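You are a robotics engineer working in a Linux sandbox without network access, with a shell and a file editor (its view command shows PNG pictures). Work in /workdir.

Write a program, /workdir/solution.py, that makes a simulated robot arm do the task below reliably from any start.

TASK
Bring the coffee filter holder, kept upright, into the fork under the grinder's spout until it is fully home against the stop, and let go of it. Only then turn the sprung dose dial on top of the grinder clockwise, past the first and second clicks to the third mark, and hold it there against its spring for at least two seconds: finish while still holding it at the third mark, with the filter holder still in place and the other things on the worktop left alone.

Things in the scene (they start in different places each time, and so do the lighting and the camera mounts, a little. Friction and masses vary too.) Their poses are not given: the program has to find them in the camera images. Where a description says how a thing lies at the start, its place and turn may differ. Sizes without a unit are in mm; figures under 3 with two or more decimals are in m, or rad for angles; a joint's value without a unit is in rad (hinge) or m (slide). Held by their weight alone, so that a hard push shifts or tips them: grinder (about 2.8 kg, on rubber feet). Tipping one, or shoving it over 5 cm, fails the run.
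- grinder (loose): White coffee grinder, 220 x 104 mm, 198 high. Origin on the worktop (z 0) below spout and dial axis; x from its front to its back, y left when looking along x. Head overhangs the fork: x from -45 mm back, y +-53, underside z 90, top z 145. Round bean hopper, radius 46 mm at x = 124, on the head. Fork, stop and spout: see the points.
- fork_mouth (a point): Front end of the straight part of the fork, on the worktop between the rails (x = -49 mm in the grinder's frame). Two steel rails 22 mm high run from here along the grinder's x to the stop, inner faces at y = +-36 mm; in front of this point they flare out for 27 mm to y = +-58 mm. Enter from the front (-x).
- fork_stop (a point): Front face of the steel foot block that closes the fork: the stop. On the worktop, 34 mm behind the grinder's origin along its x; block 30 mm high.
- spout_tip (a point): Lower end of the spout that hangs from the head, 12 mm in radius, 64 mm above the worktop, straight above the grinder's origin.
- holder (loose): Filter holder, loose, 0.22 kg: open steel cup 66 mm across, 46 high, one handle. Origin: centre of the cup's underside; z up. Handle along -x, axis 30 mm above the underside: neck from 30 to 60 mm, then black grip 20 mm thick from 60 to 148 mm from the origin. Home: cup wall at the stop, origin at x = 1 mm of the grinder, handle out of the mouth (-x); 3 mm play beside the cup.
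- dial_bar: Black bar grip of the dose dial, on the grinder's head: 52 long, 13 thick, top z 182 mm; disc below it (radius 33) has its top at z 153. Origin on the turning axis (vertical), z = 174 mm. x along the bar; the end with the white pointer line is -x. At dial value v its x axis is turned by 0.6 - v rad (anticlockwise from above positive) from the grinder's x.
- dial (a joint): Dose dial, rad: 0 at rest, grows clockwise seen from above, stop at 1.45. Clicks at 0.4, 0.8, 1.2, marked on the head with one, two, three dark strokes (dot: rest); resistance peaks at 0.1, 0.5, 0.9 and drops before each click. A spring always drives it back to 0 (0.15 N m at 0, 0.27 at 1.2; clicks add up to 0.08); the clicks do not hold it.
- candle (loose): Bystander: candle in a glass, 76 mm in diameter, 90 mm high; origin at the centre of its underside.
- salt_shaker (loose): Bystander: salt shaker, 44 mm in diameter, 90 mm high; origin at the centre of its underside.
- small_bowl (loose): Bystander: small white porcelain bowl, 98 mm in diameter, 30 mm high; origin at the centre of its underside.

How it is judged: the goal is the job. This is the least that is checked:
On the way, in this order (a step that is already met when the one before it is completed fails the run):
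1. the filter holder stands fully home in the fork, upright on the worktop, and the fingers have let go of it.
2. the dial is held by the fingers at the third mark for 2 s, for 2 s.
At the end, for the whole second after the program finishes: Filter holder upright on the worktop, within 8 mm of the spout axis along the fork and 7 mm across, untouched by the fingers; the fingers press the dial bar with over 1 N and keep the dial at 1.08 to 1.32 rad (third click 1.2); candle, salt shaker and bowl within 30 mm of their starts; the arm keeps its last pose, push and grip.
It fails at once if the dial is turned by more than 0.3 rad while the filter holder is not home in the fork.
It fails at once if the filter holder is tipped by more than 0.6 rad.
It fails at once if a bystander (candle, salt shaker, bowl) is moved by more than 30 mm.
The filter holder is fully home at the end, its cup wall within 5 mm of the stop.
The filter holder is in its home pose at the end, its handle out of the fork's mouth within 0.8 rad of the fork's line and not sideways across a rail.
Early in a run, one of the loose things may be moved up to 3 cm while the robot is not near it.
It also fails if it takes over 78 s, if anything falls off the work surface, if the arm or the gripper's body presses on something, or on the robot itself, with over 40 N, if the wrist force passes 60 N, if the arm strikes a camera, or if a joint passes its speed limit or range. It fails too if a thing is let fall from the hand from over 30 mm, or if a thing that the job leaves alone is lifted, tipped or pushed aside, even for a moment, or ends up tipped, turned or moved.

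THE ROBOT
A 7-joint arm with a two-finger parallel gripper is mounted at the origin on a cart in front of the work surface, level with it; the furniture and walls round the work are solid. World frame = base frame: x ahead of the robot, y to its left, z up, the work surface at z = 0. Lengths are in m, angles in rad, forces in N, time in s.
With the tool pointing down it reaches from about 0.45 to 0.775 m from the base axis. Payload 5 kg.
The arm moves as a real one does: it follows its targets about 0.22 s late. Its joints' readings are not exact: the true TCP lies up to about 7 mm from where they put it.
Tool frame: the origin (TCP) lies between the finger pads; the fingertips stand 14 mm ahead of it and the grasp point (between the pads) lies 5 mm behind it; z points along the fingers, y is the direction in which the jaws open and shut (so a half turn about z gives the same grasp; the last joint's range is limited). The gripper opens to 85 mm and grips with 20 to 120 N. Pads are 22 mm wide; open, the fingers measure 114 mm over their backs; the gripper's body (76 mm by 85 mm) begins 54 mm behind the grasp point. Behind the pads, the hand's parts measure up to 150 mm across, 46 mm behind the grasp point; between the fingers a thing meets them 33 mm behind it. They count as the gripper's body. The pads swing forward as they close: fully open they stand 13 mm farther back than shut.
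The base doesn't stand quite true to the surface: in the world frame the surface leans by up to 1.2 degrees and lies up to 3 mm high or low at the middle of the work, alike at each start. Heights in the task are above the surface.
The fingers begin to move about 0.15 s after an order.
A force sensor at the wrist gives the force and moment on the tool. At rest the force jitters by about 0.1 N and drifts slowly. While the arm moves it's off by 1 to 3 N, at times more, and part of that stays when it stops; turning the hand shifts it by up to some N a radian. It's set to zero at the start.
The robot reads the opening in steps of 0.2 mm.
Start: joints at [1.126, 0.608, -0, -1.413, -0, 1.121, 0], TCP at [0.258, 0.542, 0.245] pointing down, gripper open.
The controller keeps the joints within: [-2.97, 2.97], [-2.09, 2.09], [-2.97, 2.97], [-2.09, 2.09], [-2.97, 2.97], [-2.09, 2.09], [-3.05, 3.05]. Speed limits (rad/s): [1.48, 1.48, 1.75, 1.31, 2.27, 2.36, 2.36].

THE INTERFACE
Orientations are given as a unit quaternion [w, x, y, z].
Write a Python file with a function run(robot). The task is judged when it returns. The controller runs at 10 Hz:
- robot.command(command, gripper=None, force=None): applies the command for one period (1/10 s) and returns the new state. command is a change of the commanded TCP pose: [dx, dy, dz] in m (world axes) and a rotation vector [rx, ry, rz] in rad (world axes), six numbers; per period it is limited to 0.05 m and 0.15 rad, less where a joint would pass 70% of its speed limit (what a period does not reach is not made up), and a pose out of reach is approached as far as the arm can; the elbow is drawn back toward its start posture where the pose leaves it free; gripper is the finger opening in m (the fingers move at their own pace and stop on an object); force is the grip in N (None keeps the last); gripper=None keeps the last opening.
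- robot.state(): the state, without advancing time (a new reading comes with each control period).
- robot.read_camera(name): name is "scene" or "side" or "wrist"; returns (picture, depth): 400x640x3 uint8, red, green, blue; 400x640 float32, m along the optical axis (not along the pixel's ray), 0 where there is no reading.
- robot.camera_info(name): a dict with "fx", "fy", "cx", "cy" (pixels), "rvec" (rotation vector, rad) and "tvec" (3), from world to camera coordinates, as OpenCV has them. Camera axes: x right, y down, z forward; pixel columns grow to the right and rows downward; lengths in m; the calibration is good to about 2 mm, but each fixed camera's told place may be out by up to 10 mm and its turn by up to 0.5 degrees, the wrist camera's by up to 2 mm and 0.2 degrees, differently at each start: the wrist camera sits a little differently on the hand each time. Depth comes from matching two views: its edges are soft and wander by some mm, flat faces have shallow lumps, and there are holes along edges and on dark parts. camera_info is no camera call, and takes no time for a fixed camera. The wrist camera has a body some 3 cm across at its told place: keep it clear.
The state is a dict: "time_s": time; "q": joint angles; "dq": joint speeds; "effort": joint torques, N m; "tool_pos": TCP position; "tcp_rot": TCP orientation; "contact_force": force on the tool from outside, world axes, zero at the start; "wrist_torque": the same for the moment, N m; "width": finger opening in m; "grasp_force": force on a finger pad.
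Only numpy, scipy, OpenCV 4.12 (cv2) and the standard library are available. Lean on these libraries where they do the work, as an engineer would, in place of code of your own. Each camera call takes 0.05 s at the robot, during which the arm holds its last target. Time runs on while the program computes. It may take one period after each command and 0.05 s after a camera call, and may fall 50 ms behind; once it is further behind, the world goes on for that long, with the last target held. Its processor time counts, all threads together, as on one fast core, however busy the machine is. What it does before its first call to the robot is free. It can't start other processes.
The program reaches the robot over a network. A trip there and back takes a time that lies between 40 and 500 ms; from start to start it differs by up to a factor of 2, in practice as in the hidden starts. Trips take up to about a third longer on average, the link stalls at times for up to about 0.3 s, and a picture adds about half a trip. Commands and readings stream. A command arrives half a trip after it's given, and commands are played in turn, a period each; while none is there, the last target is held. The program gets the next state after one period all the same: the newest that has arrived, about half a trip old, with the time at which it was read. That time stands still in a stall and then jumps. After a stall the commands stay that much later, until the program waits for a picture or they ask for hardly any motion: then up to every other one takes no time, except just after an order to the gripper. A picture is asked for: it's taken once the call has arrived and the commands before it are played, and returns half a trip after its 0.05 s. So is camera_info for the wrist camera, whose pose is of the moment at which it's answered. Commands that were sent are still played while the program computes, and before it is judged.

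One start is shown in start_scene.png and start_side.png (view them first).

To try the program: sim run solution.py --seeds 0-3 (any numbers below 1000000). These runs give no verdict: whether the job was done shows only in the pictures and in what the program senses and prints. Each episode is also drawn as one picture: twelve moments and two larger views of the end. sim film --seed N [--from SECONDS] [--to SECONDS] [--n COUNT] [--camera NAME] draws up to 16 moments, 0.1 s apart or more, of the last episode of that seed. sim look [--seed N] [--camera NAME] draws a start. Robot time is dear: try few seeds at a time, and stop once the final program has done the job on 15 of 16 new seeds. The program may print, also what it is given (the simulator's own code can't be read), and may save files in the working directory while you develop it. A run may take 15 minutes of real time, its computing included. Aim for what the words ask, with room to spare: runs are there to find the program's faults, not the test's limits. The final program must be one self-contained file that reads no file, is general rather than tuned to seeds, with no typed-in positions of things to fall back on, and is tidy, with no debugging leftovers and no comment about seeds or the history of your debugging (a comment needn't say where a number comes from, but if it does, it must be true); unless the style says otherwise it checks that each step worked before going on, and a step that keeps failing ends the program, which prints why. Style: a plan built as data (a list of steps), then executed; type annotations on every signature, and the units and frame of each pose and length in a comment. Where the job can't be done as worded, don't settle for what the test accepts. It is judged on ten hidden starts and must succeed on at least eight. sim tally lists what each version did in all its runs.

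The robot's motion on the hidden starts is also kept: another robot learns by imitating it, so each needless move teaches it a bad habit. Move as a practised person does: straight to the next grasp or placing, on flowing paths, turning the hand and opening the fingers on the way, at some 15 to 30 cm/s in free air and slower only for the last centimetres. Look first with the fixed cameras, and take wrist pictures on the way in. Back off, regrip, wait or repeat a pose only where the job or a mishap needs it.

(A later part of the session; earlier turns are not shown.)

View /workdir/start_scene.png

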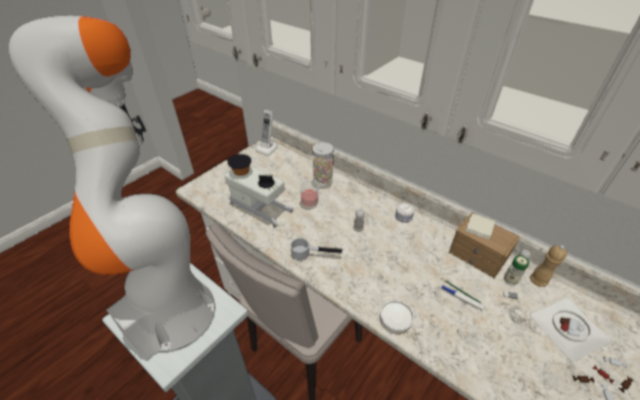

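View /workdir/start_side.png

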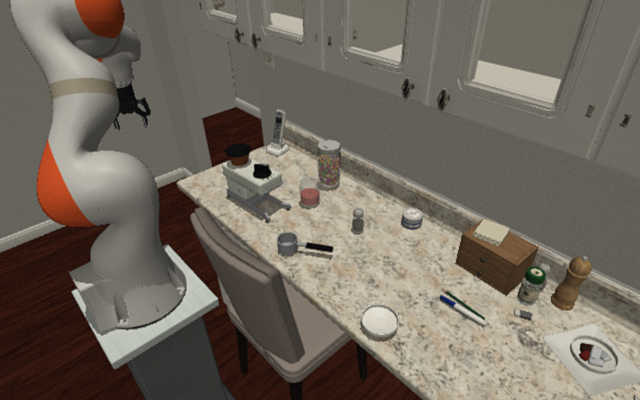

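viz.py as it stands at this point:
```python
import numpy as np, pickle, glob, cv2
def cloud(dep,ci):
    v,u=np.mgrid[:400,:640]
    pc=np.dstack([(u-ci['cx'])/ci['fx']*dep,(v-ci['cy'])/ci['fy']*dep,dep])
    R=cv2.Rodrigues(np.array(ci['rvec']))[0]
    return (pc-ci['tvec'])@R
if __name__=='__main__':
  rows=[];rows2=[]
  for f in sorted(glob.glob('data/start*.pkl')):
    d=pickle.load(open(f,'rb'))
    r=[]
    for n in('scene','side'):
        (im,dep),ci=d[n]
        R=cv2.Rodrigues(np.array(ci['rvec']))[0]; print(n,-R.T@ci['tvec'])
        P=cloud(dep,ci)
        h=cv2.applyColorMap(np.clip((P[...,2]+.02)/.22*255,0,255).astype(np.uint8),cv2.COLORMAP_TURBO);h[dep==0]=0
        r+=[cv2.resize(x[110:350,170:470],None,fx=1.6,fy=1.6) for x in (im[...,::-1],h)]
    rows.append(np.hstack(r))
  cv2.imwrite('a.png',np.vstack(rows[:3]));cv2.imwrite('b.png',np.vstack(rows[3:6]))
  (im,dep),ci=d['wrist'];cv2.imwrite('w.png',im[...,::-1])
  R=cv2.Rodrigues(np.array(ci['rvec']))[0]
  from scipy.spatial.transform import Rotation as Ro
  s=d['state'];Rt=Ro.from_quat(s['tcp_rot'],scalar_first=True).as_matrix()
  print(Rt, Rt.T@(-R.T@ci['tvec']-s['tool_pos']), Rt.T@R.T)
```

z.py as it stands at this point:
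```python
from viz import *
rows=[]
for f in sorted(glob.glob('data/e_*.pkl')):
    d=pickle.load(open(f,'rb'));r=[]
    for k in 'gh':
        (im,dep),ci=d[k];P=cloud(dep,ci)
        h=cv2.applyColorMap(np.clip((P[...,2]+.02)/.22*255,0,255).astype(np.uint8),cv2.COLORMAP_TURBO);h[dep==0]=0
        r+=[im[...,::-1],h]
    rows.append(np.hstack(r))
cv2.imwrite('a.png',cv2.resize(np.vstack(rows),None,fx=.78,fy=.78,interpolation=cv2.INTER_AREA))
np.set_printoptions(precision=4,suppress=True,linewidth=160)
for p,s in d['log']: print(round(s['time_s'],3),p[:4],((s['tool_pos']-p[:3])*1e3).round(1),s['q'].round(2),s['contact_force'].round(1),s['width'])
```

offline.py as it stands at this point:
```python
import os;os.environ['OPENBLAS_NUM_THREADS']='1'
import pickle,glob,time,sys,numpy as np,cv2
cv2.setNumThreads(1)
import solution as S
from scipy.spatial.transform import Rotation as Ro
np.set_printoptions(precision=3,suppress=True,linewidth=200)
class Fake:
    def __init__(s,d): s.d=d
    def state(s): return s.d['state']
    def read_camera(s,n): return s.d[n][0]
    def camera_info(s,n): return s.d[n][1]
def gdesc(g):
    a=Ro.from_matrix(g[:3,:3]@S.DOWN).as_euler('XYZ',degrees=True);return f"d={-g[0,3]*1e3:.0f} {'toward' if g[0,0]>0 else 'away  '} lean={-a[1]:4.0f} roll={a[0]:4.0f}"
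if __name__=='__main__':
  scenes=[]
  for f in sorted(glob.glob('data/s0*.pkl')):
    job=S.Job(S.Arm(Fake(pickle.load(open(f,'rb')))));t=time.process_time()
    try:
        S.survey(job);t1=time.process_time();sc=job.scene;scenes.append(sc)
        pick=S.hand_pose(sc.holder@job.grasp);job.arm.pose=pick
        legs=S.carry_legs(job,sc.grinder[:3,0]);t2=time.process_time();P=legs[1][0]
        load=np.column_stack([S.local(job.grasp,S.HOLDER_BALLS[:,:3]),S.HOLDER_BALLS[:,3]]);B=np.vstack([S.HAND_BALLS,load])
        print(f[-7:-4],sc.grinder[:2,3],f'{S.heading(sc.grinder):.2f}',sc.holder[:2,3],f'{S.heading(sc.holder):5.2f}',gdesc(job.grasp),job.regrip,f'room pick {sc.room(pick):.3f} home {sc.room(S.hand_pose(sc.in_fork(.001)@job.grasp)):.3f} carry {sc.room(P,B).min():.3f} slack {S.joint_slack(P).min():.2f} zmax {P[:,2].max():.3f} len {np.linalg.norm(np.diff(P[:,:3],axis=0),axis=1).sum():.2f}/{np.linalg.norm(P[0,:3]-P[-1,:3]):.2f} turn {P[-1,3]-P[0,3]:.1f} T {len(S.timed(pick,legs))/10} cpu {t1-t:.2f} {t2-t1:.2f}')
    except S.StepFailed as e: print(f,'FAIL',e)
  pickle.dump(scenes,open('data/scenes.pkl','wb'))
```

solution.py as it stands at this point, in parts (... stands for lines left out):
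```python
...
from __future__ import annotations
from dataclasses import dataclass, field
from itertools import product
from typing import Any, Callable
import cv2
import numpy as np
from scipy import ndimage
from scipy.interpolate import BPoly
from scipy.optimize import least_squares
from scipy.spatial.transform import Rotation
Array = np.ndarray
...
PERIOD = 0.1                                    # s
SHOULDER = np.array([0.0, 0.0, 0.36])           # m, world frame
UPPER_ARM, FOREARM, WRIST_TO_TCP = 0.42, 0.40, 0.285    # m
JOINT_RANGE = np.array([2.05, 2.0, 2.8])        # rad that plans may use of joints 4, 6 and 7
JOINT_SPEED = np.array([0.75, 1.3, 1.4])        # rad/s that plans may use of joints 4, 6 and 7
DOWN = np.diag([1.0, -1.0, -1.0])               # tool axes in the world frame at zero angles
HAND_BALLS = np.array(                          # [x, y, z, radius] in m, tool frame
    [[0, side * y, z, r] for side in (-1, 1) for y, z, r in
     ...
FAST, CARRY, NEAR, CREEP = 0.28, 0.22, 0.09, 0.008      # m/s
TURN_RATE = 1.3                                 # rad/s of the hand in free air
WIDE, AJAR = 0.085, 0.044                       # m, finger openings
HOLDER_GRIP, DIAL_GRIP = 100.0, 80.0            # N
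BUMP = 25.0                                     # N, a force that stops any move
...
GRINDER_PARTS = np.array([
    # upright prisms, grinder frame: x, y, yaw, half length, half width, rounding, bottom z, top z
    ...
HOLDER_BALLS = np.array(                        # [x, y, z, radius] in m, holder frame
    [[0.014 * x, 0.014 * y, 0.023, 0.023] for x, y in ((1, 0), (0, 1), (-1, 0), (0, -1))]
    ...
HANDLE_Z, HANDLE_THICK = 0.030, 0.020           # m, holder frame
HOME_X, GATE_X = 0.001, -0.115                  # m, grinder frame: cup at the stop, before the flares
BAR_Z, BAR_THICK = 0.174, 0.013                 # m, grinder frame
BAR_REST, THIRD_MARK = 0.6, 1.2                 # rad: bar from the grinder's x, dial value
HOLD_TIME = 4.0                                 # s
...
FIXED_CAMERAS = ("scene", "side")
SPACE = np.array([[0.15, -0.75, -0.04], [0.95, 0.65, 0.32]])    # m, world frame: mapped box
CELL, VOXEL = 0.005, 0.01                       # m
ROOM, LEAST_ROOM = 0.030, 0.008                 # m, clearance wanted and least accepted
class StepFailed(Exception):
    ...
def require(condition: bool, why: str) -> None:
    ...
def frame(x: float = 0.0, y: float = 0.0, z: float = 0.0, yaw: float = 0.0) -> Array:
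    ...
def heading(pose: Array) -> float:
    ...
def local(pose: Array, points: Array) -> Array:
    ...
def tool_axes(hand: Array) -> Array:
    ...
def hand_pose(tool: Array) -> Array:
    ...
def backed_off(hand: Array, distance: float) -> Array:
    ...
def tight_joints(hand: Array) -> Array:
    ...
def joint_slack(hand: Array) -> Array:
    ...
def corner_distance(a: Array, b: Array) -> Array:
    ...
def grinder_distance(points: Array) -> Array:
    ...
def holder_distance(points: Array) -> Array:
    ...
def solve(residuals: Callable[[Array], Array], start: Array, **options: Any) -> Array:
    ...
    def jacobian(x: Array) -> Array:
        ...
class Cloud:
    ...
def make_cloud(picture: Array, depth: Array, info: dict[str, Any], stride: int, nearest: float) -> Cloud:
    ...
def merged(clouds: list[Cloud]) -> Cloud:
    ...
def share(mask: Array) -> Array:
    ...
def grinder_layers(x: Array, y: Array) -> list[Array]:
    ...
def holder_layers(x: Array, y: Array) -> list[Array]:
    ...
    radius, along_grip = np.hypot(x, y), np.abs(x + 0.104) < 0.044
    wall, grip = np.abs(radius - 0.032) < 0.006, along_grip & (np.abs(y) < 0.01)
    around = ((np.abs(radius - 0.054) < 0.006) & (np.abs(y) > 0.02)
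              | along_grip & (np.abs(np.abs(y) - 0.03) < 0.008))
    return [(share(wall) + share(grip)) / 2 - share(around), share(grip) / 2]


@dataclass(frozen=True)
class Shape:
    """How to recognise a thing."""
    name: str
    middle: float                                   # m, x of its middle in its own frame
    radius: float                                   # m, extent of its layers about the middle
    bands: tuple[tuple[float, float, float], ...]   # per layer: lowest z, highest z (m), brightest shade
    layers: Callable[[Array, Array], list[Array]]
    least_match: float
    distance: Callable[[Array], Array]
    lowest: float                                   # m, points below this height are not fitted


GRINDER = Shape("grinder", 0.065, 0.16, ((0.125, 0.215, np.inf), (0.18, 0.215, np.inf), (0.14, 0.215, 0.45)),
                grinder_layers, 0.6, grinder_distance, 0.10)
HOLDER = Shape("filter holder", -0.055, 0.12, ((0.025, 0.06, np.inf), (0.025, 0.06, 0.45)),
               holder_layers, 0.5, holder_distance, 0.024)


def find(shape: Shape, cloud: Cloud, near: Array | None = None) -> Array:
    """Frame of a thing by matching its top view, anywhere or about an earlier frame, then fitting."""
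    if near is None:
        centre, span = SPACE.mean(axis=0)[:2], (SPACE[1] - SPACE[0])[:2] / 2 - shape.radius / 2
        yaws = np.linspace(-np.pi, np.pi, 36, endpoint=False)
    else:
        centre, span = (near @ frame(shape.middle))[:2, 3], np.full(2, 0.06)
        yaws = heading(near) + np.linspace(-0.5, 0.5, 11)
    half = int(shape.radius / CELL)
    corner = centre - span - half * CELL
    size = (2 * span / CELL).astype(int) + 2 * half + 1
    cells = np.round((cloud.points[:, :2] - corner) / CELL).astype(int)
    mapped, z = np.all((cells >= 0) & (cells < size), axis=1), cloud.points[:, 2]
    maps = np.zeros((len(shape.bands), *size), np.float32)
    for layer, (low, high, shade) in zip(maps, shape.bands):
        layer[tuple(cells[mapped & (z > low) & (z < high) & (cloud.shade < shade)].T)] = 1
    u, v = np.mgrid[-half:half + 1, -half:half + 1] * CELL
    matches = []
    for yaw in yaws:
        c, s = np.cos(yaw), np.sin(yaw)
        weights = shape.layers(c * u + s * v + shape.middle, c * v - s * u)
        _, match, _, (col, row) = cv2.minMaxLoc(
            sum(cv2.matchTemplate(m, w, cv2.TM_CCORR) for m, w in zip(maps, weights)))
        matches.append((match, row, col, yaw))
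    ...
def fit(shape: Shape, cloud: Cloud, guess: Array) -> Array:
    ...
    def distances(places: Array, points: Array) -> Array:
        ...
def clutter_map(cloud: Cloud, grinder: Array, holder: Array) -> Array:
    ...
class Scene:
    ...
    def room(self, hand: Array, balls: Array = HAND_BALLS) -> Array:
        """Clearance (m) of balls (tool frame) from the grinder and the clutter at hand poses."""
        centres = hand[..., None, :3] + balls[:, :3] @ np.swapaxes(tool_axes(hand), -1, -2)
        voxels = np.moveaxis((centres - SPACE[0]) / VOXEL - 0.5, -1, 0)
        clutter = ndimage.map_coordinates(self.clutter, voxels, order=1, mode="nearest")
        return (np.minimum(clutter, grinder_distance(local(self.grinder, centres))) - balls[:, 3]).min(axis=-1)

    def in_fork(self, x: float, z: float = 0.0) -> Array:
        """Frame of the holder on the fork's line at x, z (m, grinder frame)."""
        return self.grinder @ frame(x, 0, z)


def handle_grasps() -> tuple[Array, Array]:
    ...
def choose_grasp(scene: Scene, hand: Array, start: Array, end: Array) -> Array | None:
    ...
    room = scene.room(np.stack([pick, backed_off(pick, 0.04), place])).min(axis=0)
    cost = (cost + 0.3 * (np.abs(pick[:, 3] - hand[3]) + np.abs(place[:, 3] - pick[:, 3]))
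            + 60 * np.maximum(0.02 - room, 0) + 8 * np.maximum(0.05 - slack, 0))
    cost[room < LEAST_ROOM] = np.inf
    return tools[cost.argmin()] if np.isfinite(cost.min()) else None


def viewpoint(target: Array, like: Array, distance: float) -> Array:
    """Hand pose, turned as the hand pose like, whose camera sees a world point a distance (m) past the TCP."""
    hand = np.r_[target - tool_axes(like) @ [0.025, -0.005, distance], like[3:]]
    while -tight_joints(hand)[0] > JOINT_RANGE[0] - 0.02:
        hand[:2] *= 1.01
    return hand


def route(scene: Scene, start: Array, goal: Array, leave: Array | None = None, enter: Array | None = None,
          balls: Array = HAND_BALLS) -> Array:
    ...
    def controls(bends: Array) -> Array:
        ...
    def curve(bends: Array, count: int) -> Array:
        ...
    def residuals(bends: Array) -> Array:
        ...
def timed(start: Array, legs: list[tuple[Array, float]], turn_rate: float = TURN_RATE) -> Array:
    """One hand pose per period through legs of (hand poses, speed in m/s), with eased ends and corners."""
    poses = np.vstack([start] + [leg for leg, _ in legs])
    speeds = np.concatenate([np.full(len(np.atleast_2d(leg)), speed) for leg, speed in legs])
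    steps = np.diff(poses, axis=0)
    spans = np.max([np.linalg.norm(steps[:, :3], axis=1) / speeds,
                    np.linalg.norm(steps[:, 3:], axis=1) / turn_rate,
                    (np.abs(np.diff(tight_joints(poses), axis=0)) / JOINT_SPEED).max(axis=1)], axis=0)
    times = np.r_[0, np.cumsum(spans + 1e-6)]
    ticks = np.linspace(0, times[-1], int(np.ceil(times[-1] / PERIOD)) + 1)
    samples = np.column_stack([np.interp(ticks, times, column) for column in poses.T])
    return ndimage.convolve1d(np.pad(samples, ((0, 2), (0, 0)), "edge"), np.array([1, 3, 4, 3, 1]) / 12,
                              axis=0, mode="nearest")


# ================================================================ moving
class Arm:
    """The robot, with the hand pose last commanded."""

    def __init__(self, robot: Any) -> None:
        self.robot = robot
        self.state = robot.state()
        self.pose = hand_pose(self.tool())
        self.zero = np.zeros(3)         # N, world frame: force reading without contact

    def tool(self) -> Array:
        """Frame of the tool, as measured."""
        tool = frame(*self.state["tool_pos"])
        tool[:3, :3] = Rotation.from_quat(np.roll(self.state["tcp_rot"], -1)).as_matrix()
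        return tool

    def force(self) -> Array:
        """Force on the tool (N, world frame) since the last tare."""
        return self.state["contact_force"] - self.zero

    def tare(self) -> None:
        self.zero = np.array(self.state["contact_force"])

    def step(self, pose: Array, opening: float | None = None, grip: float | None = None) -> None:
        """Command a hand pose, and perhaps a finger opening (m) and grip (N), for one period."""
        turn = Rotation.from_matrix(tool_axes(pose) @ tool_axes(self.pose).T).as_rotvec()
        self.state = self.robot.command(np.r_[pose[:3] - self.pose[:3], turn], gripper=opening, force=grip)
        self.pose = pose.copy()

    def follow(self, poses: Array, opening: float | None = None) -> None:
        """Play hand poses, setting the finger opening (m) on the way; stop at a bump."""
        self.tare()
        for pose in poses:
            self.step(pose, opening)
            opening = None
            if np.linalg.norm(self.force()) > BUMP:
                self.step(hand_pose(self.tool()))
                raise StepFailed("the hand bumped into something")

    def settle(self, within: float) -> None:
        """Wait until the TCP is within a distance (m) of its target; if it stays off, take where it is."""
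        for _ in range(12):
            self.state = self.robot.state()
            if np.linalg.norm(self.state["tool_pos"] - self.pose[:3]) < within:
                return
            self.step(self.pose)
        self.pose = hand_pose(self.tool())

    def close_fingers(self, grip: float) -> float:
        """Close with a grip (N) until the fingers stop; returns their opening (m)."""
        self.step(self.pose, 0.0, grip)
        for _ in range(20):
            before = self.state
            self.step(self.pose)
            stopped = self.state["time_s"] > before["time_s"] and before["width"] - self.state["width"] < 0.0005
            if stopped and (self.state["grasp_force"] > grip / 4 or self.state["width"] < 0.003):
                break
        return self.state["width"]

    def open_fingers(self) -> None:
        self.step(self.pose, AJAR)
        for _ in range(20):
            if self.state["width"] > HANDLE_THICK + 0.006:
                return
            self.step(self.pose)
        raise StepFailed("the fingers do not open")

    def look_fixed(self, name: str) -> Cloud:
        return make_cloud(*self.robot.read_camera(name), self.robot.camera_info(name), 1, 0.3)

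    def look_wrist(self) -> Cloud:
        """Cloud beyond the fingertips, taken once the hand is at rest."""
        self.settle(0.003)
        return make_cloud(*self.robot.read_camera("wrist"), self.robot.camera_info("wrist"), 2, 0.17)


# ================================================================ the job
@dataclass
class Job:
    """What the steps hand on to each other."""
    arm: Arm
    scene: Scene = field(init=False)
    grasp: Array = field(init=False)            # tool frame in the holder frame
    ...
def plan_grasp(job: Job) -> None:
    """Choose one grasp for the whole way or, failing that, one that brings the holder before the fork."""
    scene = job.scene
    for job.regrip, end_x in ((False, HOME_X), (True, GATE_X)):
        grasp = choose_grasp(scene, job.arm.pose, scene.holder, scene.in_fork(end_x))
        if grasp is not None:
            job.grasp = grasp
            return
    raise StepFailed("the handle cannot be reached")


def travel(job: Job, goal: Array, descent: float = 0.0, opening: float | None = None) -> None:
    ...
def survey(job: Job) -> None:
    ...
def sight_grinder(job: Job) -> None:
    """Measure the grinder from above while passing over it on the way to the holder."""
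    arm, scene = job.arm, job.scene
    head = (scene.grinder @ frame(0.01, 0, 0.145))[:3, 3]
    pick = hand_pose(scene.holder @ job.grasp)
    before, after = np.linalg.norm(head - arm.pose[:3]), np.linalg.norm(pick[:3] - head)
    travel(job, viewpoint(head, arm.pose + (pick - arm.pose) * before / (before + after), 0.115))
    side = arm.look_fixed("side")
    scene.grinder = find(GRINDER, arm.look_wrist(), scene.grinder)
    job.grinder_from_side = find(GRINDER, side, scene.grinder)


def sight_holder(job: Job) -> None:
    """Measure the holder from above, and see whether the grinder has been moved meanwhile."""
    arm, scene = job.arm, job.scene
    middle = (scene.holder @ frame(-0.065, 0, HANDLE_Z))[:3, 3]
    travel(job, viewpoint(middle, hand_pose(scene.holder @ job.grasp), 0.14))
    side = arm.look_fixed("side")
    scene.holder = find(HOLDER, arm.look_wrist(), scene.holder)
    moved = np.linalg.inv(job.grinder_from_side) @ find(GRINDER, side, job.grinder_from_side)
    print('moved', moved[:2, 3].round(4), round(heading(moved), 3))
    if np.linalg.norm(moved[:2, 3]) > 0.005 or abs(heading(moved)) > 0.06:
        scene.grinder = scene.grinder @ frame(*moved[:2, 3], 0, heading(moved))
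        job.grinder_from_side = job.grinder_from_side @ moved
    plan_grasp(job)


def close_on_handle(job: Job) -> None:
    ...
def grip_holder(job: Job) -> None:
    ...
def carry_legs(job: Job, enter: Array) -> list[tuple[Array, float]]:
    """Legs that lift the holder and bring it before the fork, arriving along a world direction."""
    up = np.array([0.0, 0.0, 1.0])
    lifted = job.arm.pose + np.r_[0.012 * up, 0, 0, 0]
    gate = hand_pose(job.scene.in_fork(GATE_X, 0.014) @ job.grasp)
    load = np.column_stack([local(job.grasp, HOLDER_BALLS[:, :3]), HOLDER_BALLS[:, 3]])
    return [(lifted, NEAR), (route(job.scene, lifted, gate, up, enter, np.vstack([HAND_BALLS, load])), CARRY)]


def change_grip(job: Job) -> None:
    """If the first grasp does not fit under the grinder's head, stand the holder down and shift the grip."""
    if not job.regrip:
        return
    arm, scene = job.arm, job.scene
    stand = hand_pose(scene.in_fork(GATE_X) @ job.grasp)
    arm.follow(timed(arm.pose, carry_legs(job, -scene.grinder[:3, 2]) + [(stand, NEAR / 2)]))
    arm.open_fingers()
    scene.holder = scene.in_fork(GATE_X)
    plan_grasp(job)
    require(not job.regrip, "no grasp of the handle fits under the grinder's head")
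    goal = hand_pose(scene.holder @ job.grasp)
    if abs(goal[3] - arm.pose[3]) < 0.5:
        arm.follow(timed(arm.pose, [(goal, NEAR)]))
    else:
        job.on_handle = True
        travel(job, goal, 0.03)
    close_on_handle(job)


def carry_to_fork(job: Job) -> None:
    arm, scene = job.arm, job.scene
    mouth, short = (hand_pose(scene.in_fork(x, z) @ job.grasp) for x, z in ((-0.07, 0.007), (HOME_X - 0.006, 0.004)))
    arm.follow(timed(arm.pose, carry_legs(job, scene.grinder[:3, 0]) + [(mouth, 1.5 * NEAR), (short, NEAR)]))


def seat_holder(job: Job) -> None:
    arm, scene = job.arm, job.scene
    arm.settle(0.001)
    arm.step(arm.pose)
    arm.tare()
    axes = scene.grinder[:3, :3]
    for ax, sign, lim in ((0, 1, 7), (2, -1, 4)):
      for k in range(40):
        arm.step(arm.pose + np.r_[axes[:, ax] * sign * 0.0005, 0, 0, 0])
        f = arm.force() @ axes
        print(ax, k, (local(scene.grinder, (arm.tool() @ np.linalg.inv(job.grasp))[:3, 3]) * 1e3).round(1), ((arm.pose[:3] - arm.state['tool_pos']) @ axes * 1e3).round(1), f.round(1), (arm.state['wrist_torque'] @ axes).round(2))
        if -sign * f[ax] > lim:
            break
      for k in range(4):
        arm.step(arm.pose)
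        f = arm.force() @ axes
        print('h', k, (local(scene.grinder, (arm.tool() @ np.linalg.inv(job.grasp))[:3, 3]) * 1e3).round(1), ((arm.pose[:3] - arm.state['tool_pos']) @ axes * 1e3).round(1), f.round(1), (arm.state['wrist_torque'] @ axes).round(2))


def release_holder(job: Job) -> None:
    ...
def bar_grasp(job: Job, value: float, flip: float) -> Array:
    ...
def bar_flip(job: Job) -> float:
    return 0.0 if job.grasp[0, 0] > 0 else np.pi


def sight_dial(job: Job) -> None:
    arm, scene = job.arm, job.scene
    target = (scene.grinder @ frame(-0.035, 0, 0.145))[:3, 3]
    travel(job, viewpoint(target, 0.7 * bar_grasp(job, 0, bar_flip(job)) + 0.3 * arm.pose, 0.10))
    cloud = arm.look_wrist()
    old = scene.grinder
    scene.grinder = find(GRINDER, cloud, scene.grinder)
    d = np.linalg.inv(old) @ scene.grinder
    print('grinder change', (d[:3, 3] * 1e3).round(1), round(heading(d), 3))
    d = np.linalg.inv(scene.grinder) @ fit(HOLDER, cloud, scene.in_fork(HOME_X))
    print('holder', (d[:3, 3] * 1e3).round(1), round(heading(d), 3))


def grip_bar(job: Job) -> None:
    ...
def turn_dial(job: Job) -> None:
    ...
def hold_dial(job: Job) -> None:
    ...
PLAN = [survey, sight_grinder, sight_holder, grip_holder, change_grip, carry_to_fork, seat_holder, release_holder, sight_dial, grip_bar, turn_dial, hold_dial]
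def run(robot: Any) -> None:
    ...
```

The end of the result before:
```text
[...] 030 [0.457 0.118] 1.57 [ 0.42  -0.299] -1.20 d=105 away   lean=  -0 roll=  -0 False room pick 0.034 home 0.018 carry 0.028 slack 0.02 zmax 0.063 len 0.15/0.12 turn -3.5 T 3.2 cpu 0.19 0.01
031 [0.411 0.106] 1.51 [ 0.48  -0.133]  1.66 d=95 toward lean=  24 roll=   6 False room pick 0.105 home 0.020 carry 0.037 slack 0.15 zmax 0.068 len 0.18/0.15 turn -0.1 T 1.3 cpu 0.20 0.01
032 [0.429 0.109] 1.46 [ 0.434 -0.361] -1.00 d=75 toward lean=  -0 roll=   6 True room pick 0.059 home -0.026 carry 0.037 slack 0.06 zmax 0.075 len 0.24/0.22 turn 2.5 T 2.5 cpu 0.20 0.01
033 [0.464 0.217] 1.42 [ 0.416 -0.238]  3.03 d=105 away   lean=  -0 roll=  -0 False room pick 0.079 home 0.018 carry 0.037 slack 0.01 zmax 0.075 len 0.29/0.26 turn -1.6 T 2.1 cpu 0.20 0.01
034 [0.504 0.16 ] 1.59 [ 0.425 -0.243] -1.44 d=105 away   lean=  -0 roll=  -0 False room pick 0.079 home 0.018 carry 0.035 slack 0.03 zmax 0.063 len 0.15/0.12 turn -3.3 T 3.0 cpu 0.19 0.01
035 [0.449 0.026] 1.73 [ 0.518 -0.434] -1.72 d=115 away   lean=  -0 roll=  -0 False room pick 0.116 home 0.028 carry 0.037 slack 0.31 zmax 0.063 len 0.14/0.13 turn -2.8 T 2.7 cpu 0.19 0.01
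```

```bash
cd /workdir; python3 - <<'E'
s=open('solution.py').read()
a=s.index('    def in_fork(');b=s.index('def viewpoint(')
s=s[:a]+'''
@dataclass(frozen=True)
class Grasp:
    """A way to hold the holder by its round handle."""
    tool: Array         # tool frame in the holder frame
    swing: float        # rad, how far the handle is kept off the fork's line to stay within reach

    def in_fork(self, grinder: Array, x: float, z: float = 0.0) -> Array:
        """Hand pose that has the cup on the fork's line at x, z (m, grinder frame)."""
        return hand_pose(grinder @ frame(x, 0, z, self.swing) @ self.tool)


def choose_grasp(scene: Scene, hand: Array, end_x: float) -> Grasp | None:
    """Handiest grasp, coming from a hand pose, that can bring the cup to end_x (m, grinder frame)."""
    reach, flip, lean, roll = np.array(list(product(
        np.arange(0.072, 0.13, 0.011),                  # m from the cup's axis
        (0, np.pi),                                     # wrist camera toward the cup or away from it
        np.radians([-24, -16, -8, 0, 8, 16, 24]),       # hand leaning back from the cup
        np.radians([-12, -6, 0, 6, 12])))).T            # hand leaning sideways
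    swings = np.linspace(-0.24, 0.24, 5)
    tools = np.tile(np.eye(4), (len(reach), 1, 1))
    tools[:, :3, :3] = Rotation.from_euler("XYZ", np.column_stack([roll, -lean, flip])).as_matrix() @ DOWN
    tools[:, 0, 3], tools[:, 2, 3] = -reach, HANDLE_Z
    pick = hand_pose(scene.holder @ tools)
    gate, end = (np.array([hand_pose(scene.grinder @ frame(x, yaw=swing) @ tools) for swing in swings])
                 for x in (GATE_X, end_x))
    slack = np.minimum(joint_slack(pick), np.minimum(joint_slack(gate), joint_slack(end)))
    room = np.minimum(scene.room(np.stack([pick, backed_off(pick, 0.04)])).min(axis=0), scene.room(end))
    cost = (10 * reach + 1.5 * np.abs(lean) + 2.5 * np.abs(roll) + 2.5 * np.abs(swings[:, None])
            + 0.3 * (np.abs(pick[:, 3] - hand[3]) + np.abs(end[..., 3] - pick[:, 3]))
            + 60 * np.maximum(0.02 - room, 0) + 8 * np.maximum(0.05 - slack, 0))
    cost[(room < LEAST_ROOM) | (slack < 0)] = np.inf
    swing, tool = np.unravel_index(cost.argmin(), cost.shape)
    return Grasp(tools[tool], swings[swing]) if np.isfinite(cost.min()) else None


'''+s[b:]
s=s.replace("grasp: Array = field(init=False)            # tool frame in the holder frame","grasp: Grasp = field(init=False)")
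s=s.replace("choose_grasp(scene, job.arm.pose, scene.holder, scene.in_fork(end_x))","choose_grasp(scene, job.arm.pose, end_x)")
s=s.replace("hand_pose(job.scene.in_fork(GATE_X, 0.014) @ job.grasp)","job.grasp.in_fork(job.scene.grinder, GATE_X, 0.014)")
s=s.replace("hand_pose(scene.in_fork(GATE_X) @ job.grasp)","job.grasp.in_fork(scene.grinder, GATE_X)")
s=s.replace("scene.holder = scene.in_fork(GATE_X)","scene.holder = scene.grinder @ frame(GATE_X, yaw=job.grasp.swing)")
s=s.replace("hand_pose(scene.in_fork(x, z) @ job.grasp)","job.grasp.in_fork(scene.grinder, x, z)")
s=s.replace("scene.in_fork(HOME_X)","scene.grinder @ frame(HOME_X, yaw=job.grasp.swing)")
s=s.replace("@ job.grasp)","@ job.grasp.tool)").replace("local(job.grasp,","local(job.grasp.tool,").replace("inv(job.grasp)","inv(job.grasp.tool)").replace("job.grasp[0, 0]","job.grasp.tool[0, 0]")
open('solution.py','w').write(s)
s=open('offline.py').read()
s=s.replace("S.hand_pose(sc.in_fork(.001)@job.grasp)","job.grasp.in_fork(sc.grinder,.001)").replace("@job.grasp)","@job.grasp.tool)").replace("local(job.grasp,","local(job.grasp.tool,").replace("def gdesc(g):\n","def gdesc(G):\n    g=G.tool\n").replace("roll={a[0]:4.0f}","roll={a[0]:4.0f} sw={G.swing:5.2f}")
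open('offline.py','w').write(s)
E
python3 offline.py | cut -c1-4,45-
cat > dev.py <<'E'
import sys; sys.path.insert(0,'/workdir')
import pickle, numpy as np, traceback
import solution as S
class Tap:
    def __init__(s,r): s.r=r;s.log=[];s.pics=[]
    def state(s): return s.r.state()
    def command(s,c,gripper=None,force=None):
        st=s.r.command(c,gripper=gripper,force=force);s.log.append((np.array(c),gripper,st));return st
    def read_camera(s,n):
        p=s.r.read_camera(n);s.pics.append([n,p,None,s.r.state()]);return p
    def camera_info(s,n):
        i=s.r.camera_info(n);s.pics[-1][2]=i;return i
def run(robot):
    t=Tap(robot)
    try: S.run(t)
    except Exception: print(traceback.format_exc())
    for n in('wrist','side'): t.read_camera(n);t.camera_info(n)
    key=f"{abs(t.pics[0][2]['tvec'][1])*1e6:.0f}";print('key',key)
    pickle.dump((t.log,t.pics),open(f'/workdir/data/r_{key}.pkl','wb'))
E
sim run dev.py --seeds 3
```

```text
000  d=116 away   lean=  -0 roll=  -0 sw= 0.00 False room pick 0.112 home 0.029 carry 0.036 slack 0.10 zmax 0.062 len 0.14/0.12 turn -2.8 T 2.7 cpu 0.23 0.01
001  d=116 away   lean=  -0 roll=  -0 sw= 0.00 False room pick 0.073 home 0.029 carry 0.037 slack 0.18 zmax 0.067 len 0.17/0.15 turn -3.5 T 3.2 cpu 0.21 0.01
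002  d=72 away   lean= -16 roll=  12 sw= 0.00 True room pick 0.008 home -0.043 carry 0.017 slack 0.02 zmax 0.058 len 0.19/0.09 turn -3.3 T 4.3 cpu 0.22 0.01
003  d=116 away   lean=  -0 roll=  -0 sw= 0.00 False room pick 0.076 home 0.029 carry 0.037 slack 0.09 zmax 0.069 len 0.18/0.16 turn -3.2 T 3.0 cpu 0.20 0.01
004  d=116 away   lean=  -0 roll=  -0 sw= 0.00 False room pick 0.092 home 0.029 carry 0.037 slack 0.09 zmax 0.058 len 0.11/0.09 turn -2.5 T 2.4 cpu 0.21 0.01
005  d=105 away   lean=  -0 roll=  -0 sw= 0.00 False room pick 0.033 home 0.018 carry 0.033 slack -0.00 zmax 0.074 len 0.29/0.26 turn -3.8 T 3.7 cpu 0.20 0.02
006  d=116 away   lean=  -0 roll=  -0 sw= 0.00 False room pick 0.075 home 0.029 carry 0.037 slack 0.14 zmax 0.071 len 0.20/0.17 turn -1.9 T 2.1 cpu 0.21 0.01
007 =127 toward lean=   8 roll=  12 sw= 0.00 False room pick 0.057 home 0.016 carry 0.037 slack 0.05 zmax 0.066 len 0.16/0.14 turn 1.5 T 1.7 cpu 0.22 0.01
008  d=94 toward lean=  16 roll=  -0 sw= 0.00 False room pick 0.018 home 0.010 carry 0.018 slack 0.05 zmax 0.075 len 0.31/0.29 turn 1.3 T 1.9 cpu 0.22 0.01
009  d=94 away   lean=   8 roll=  -0 sw= 0.00 False room pick 0.048 home 0.017 carry 0.030 slack 0.06 zmax 0.079 len 0.27/0.25 turn -3.7 T 3.5 cpu 0.21 0.01
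010  d=116 away   lean=  -0 roll=   6 sw= 0.00 False room pick 0.025 home 0.029 carry 0.029 slack 0.07 zmax 0.075 len 0.34/0.31 turn -0.8 T 2.0 cpu 0.21 0.01
011  d=105 away   lean=  -0 roll=  -0 sw= 0.00 False room pick 0.080 home 0.018 carry 0.037 slack 0.04 zmax 0.067 len 0.18/0.15 turn -1.4 T 1.7 cpu 0.20 0.01
012  d=116 away   lean=  -0 roll=  -0 sw= 0.12 False room pick 0.103 home 0.025 carry 0.034 slack 0.00 zmax 0.055 len 0.10/0.08 turn -4.0 T 3.6 cpu 0.21 0.01
013  d=105 away   lean=  -0 roll=   6 sw= 0.00 False room pick 0.073 home 0.018 carry 0.030 slack 0.03 zmax 0.056 len 0.10/0.08 turn -3.0 T 2.8 cpu 0.21 0.01
014  d=116 away   lean=  -0 roll=  -6 sw= 0.00 False room pick 0.037 home 0.029 carry 0.028 slack 0.04 zmax 0.074 len 0.21/0.17 turn -3.8 T 3.5 cpu 0.21 0.01
015  d=105 away   lean=  -0 roll=   6 sw= 0.00 False room pick 0.061 home 0.018 carry 0.029 slack 0.00 zmax 0.061 len 0.16/0.12 turn -3.3 T 3.4 cpu 0.21 0.01
016  d=116 away   lean=  -0 roll=  -0 sw= 0.00 False room pick 0.109 home 0.029 carry 0.037 slack 0.18 zmax 0.075 len 0.30/0.28 turn -0.7 T 1.8 cpu 0.21 0.01
017  d=94 toward lean=  24 roll=  -0 sw= 0.00 False room pick 0.093 home 0.020 carry 0.037 slack 0.11 zmax 0.073 len 0.21/0.19 turn -0.0 T 1.5 cpu 0.21 0.01
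018  d=116 toward lean=  16 roll=  -0 sw= 0.00 False room pick 0.066 home 0.026 carry 0.037 slack 0.14 zmax 0.075 len 0.32/0.30 turn -0.2 T 1.9 cpu 0.21 0.01
019  d=105 toward lean=  16 roll=   6 sw= 0.00 False room pick 0.071 home 0.018 carry 0.029 slack 0.02 zmax 0.075 len 0.37/0.35 turn 2.3 T 2.8 cpu 0.21 0.01
020  d=94 toward lean=  24 roll=  -0 sw= 0.00 False room pick 0.055 home 0.020 carry 0.037 slack 0.05 zmax 0.075 len 0.37/0.35 turn -0.0 T 2.2 cpu 0.21 0.01
021  d=116 toward lean=  16 roll=  -0 sw= 0.00 False room pick 0.095 home 0.026 carry 0.037 slack 0.17 zmax 0.050 len 0.06/0.05 turn -0.3 T 0.8 cpu 0.21 0.01
022  d=116 toward lean=  16 roll=  -0 sw= 0.00 False room pick 0.089 home 0.026 carry 0.032 slack 0.27 zmax 0.054 len 0.08/0.07 turn -0.2 T 0.9 cpu 0.22 0.01
023  d=116 toward lean=  16 roll=   6 sw= 0.00 False room pick 0.111 home 0.027 carry 0.037 slack 0.12 zmax 0.075 len 0.28/0.24 turn -0.4 T 1.9 cpu 0.21 0.01
024  d=105 away   lean=  -0 roll=   6 sw= 0.00 False room pick 0.057 home 0.018 carry 0.025 slack 0.05 zmax 0.053 len 0.10/0.07 turn -3.0 T 3.0 cpu 0.20 0.01
025  d=116 away   lean=  -0 roll=   6 sw= 0.00 False room pick 0.087 home 0.029 carry 0.023 slack 0.13 zmax 0.053 len 0.08/0.05 turn -3.7 T 3.5 cpu 0.20 0.01
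026 61 d=116 toward lean=  16 roll=  -0 sw= 0.00 False room pick 0.081 home 0.026 carry 0.037 slack 0.32 zmax 0.060 len 0.12/0.11 turn 1.0 T 1.4 cpu 0.20 0.01
027  d=116 away   lean=  -8 roll=  -0 sw= 0.00 False room pick 0.012 home 0.012 carry 0.020 slack 0.04 zmax 0.065 len 0.15/0.11 turn -3.1 T 3.1 cpu 0.21 0.01
028  d=127 away   lean=  16 roll= -12 sw= 0.24 False room pick 0.054 home 0.027 carry 0.026 slack 0.01 zmax 0.054 len 0.11/0.07 turn -3.3 T 3.0 cpu 0.20 0.01
029  d=116 away   lean=  -0 roll=  -0 sw= 0.00 False room pick 0.063 home 0.029 carry 0.037 slack 0.20 zmax 0.061 len 0.13/0.11 turn -0.7 T 1.1 cpu 0.21 0.01
030  d=105 away   lean=  -0 roll=  -0 sw= 0.00 False room pick 0.034 home 0.018 carry 0.028 slack 0.02 zmax 0.063 len 0.15/0.12 turn -3.5 T 3.2 cpu 0.21 0.01
031  d=94 toward lean=  24 roll=   6 sw= 0.00 False room pick 0.105 home 0.020 carry 0.037 slack 0.15 zmax 0.068 len 0.18/0.15 turn -0.1 T 1.3 cpu 0.21 0.01
032  d=116 away   lean=  -0 roll=  -0 sw= 0.12 False room pick 0.021 home 0.025 carry 0.020 slack 0.03 zmax 0.067 len 0.20/0.15 turn -3.7 T 3.4 cpu 0.21 0.01
033  d=105 away   lean=  -0 roll=  -0 sw= 0.00 False room pick 0.079 home 0.018 carry 0.037 slack 0.01 zmax 0.075 len 0.29/0.26 turn -1.6 T 2.1 cpu 0.21 0.01
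034  d=105 away   lean=  -0 roll=  -0 sw= 0.00 False room pick 0.079 home 0.018 carry 0.035 slack 0.03 zmax 0.063 len 0.15/0.12 turn -3.3 T 3.0 cpu 0.21 0.01
035  d=116 away   lean=  -0 roll=  -0 sw= 0.00 False room pick 0.116 home 0.029 carry 0.037 slack 0.31 zmax 0.063 len 0.14/0.13 turn -2.8 T 2.7 cpu 0.21 0.01
seed 3: stopped at 2.58 s: the arm or the gripper's body pressed on something with over 40 N (arm wrist1 on wall_cabinet_a_c9) (2.58 s, 0.23 s of it while the program computed)
  peaks (forces smoothed over 0.04 s; joint_speed as a share of its limit): {'wrist_N': 3.62, 'joint_speed': 0.32}
  printed:
    == survey 0.5
seed 3 drawn, picture: /workdir/pics/film_41_3.png
1 run
```

View /workdir/pics/film_41_3.png

```bash
cd /workdir; cat > z.py <<'E'
from viz import *
S=700
A=np.zeros((int(1.1*S),int(1.1*S),3),np.uint8);B=np.zeros((int(1.1*S),int(1.6*S),3),np.uint8)
d=pickle.load(open('data/s000.pkl','rb'))
for n in('scene','side'):
    (im,dep),ci=d[n];P=cloud(dep,ci)[dep>0];C=im[dep>0][:,::-1]
    m=(P[:,0]>0)&(P[:,0]<1.09)&(P[:,2]>-.1)&(P[:,2]<.99)&(abs(P[:,1])<.79)
    A[((1-P[m,2])*S).astype(int),(P[m,0]*S).astype(int)]=C[m]
    m&=(P[:,2]>.3)&(P[:,0]>.4)
    B[((1-P[m,2])*S).astype(int),((.8-P[m,1])*S).astype(int)]=cv2.applyColorMap(np.clip((P[m,0]-.5)/.2*255,0,255).astype(np.uint8)[:,None],cv2.COLORMAP_TURBO)[:,0]
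    k=m&(P[:,0]<.8);print(np.percentile(P[k,0],[.1,1,5,50]),np.percentile(P[k,2],[.1,1,5,50]))
for v in np.arange(0,1.1,.1):
    for I in(A,B): cv2.line(I,(0,int((1-v)*S)),(2000,int((1-v)*S)),(0,90,0));cv2.putText(I,f'{v:.1f}',(0,int((1-v)*S)),0,.4,(255,255,255))
    cv2.line(A,(int(v*S),0),(int(v*S),2000),(0,90,0));cv2.putText(A,f'{v:.1f}',(int(v*S),12),0,.4,(255,255,255))
for v in np.arange(-.8,.8,.1):cv2.putText(B,f'{v:.1f}',(int((.8-v)*S),12),0,.4,(255,255,255))
cv2.imwrite('a.png',np.hstack([A,B]))
E
python3 z.py
```

View /workdir/a.png

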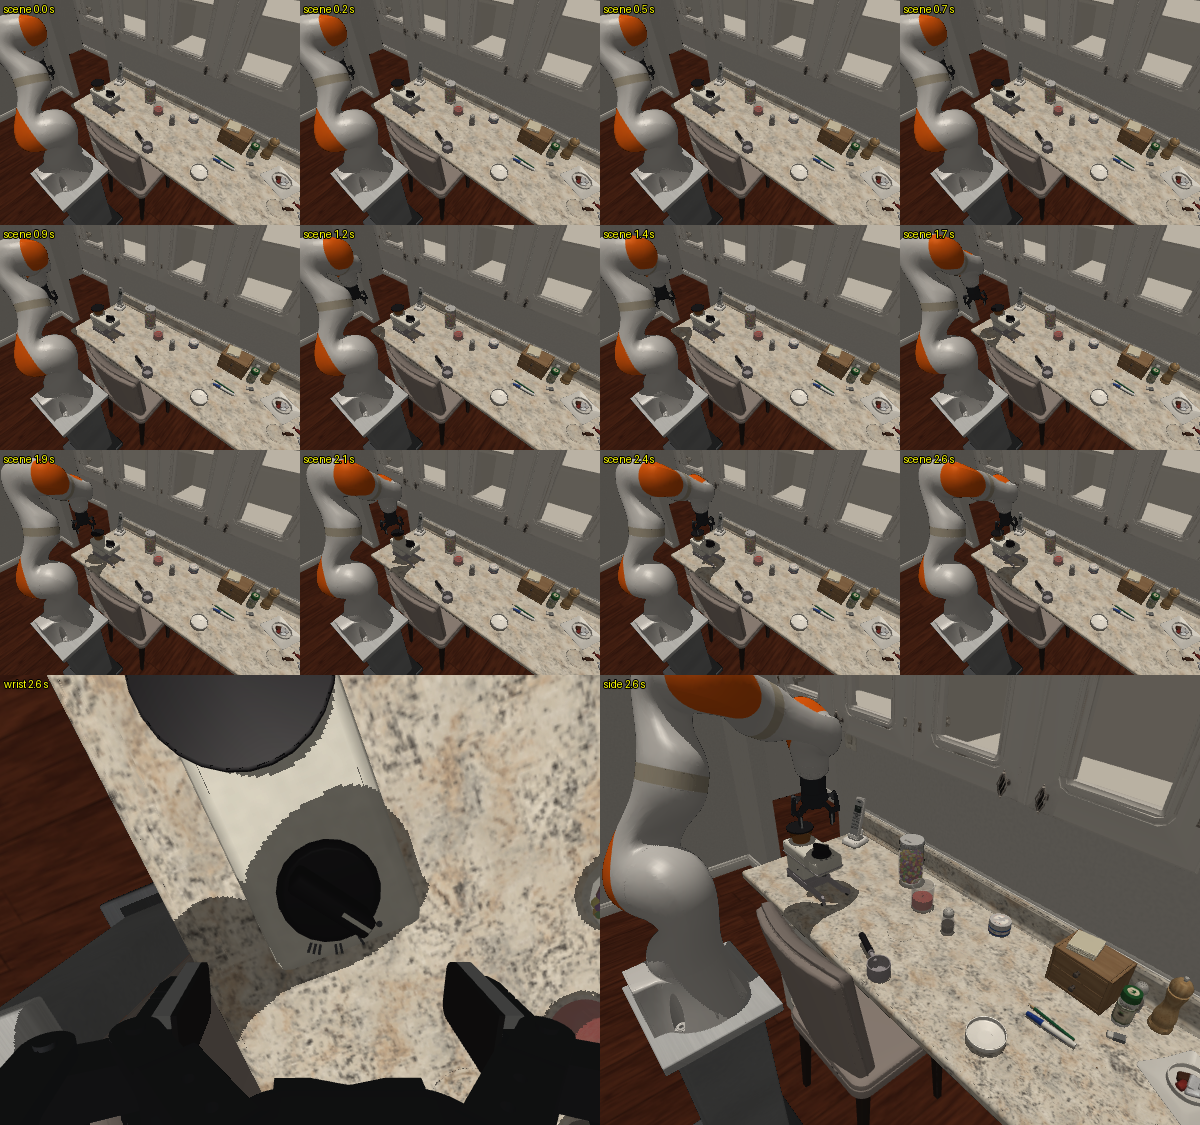

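```text
[0.55476974 0.56931536 0.57546651 0.58081773] [0.48638711 0.54356228 0.55483745 0.67061168]
[0.55740337 0.56882313 0.57804568 0.58229479] [0.47856287 0.53822991 0.55249134 0.62932533]
```

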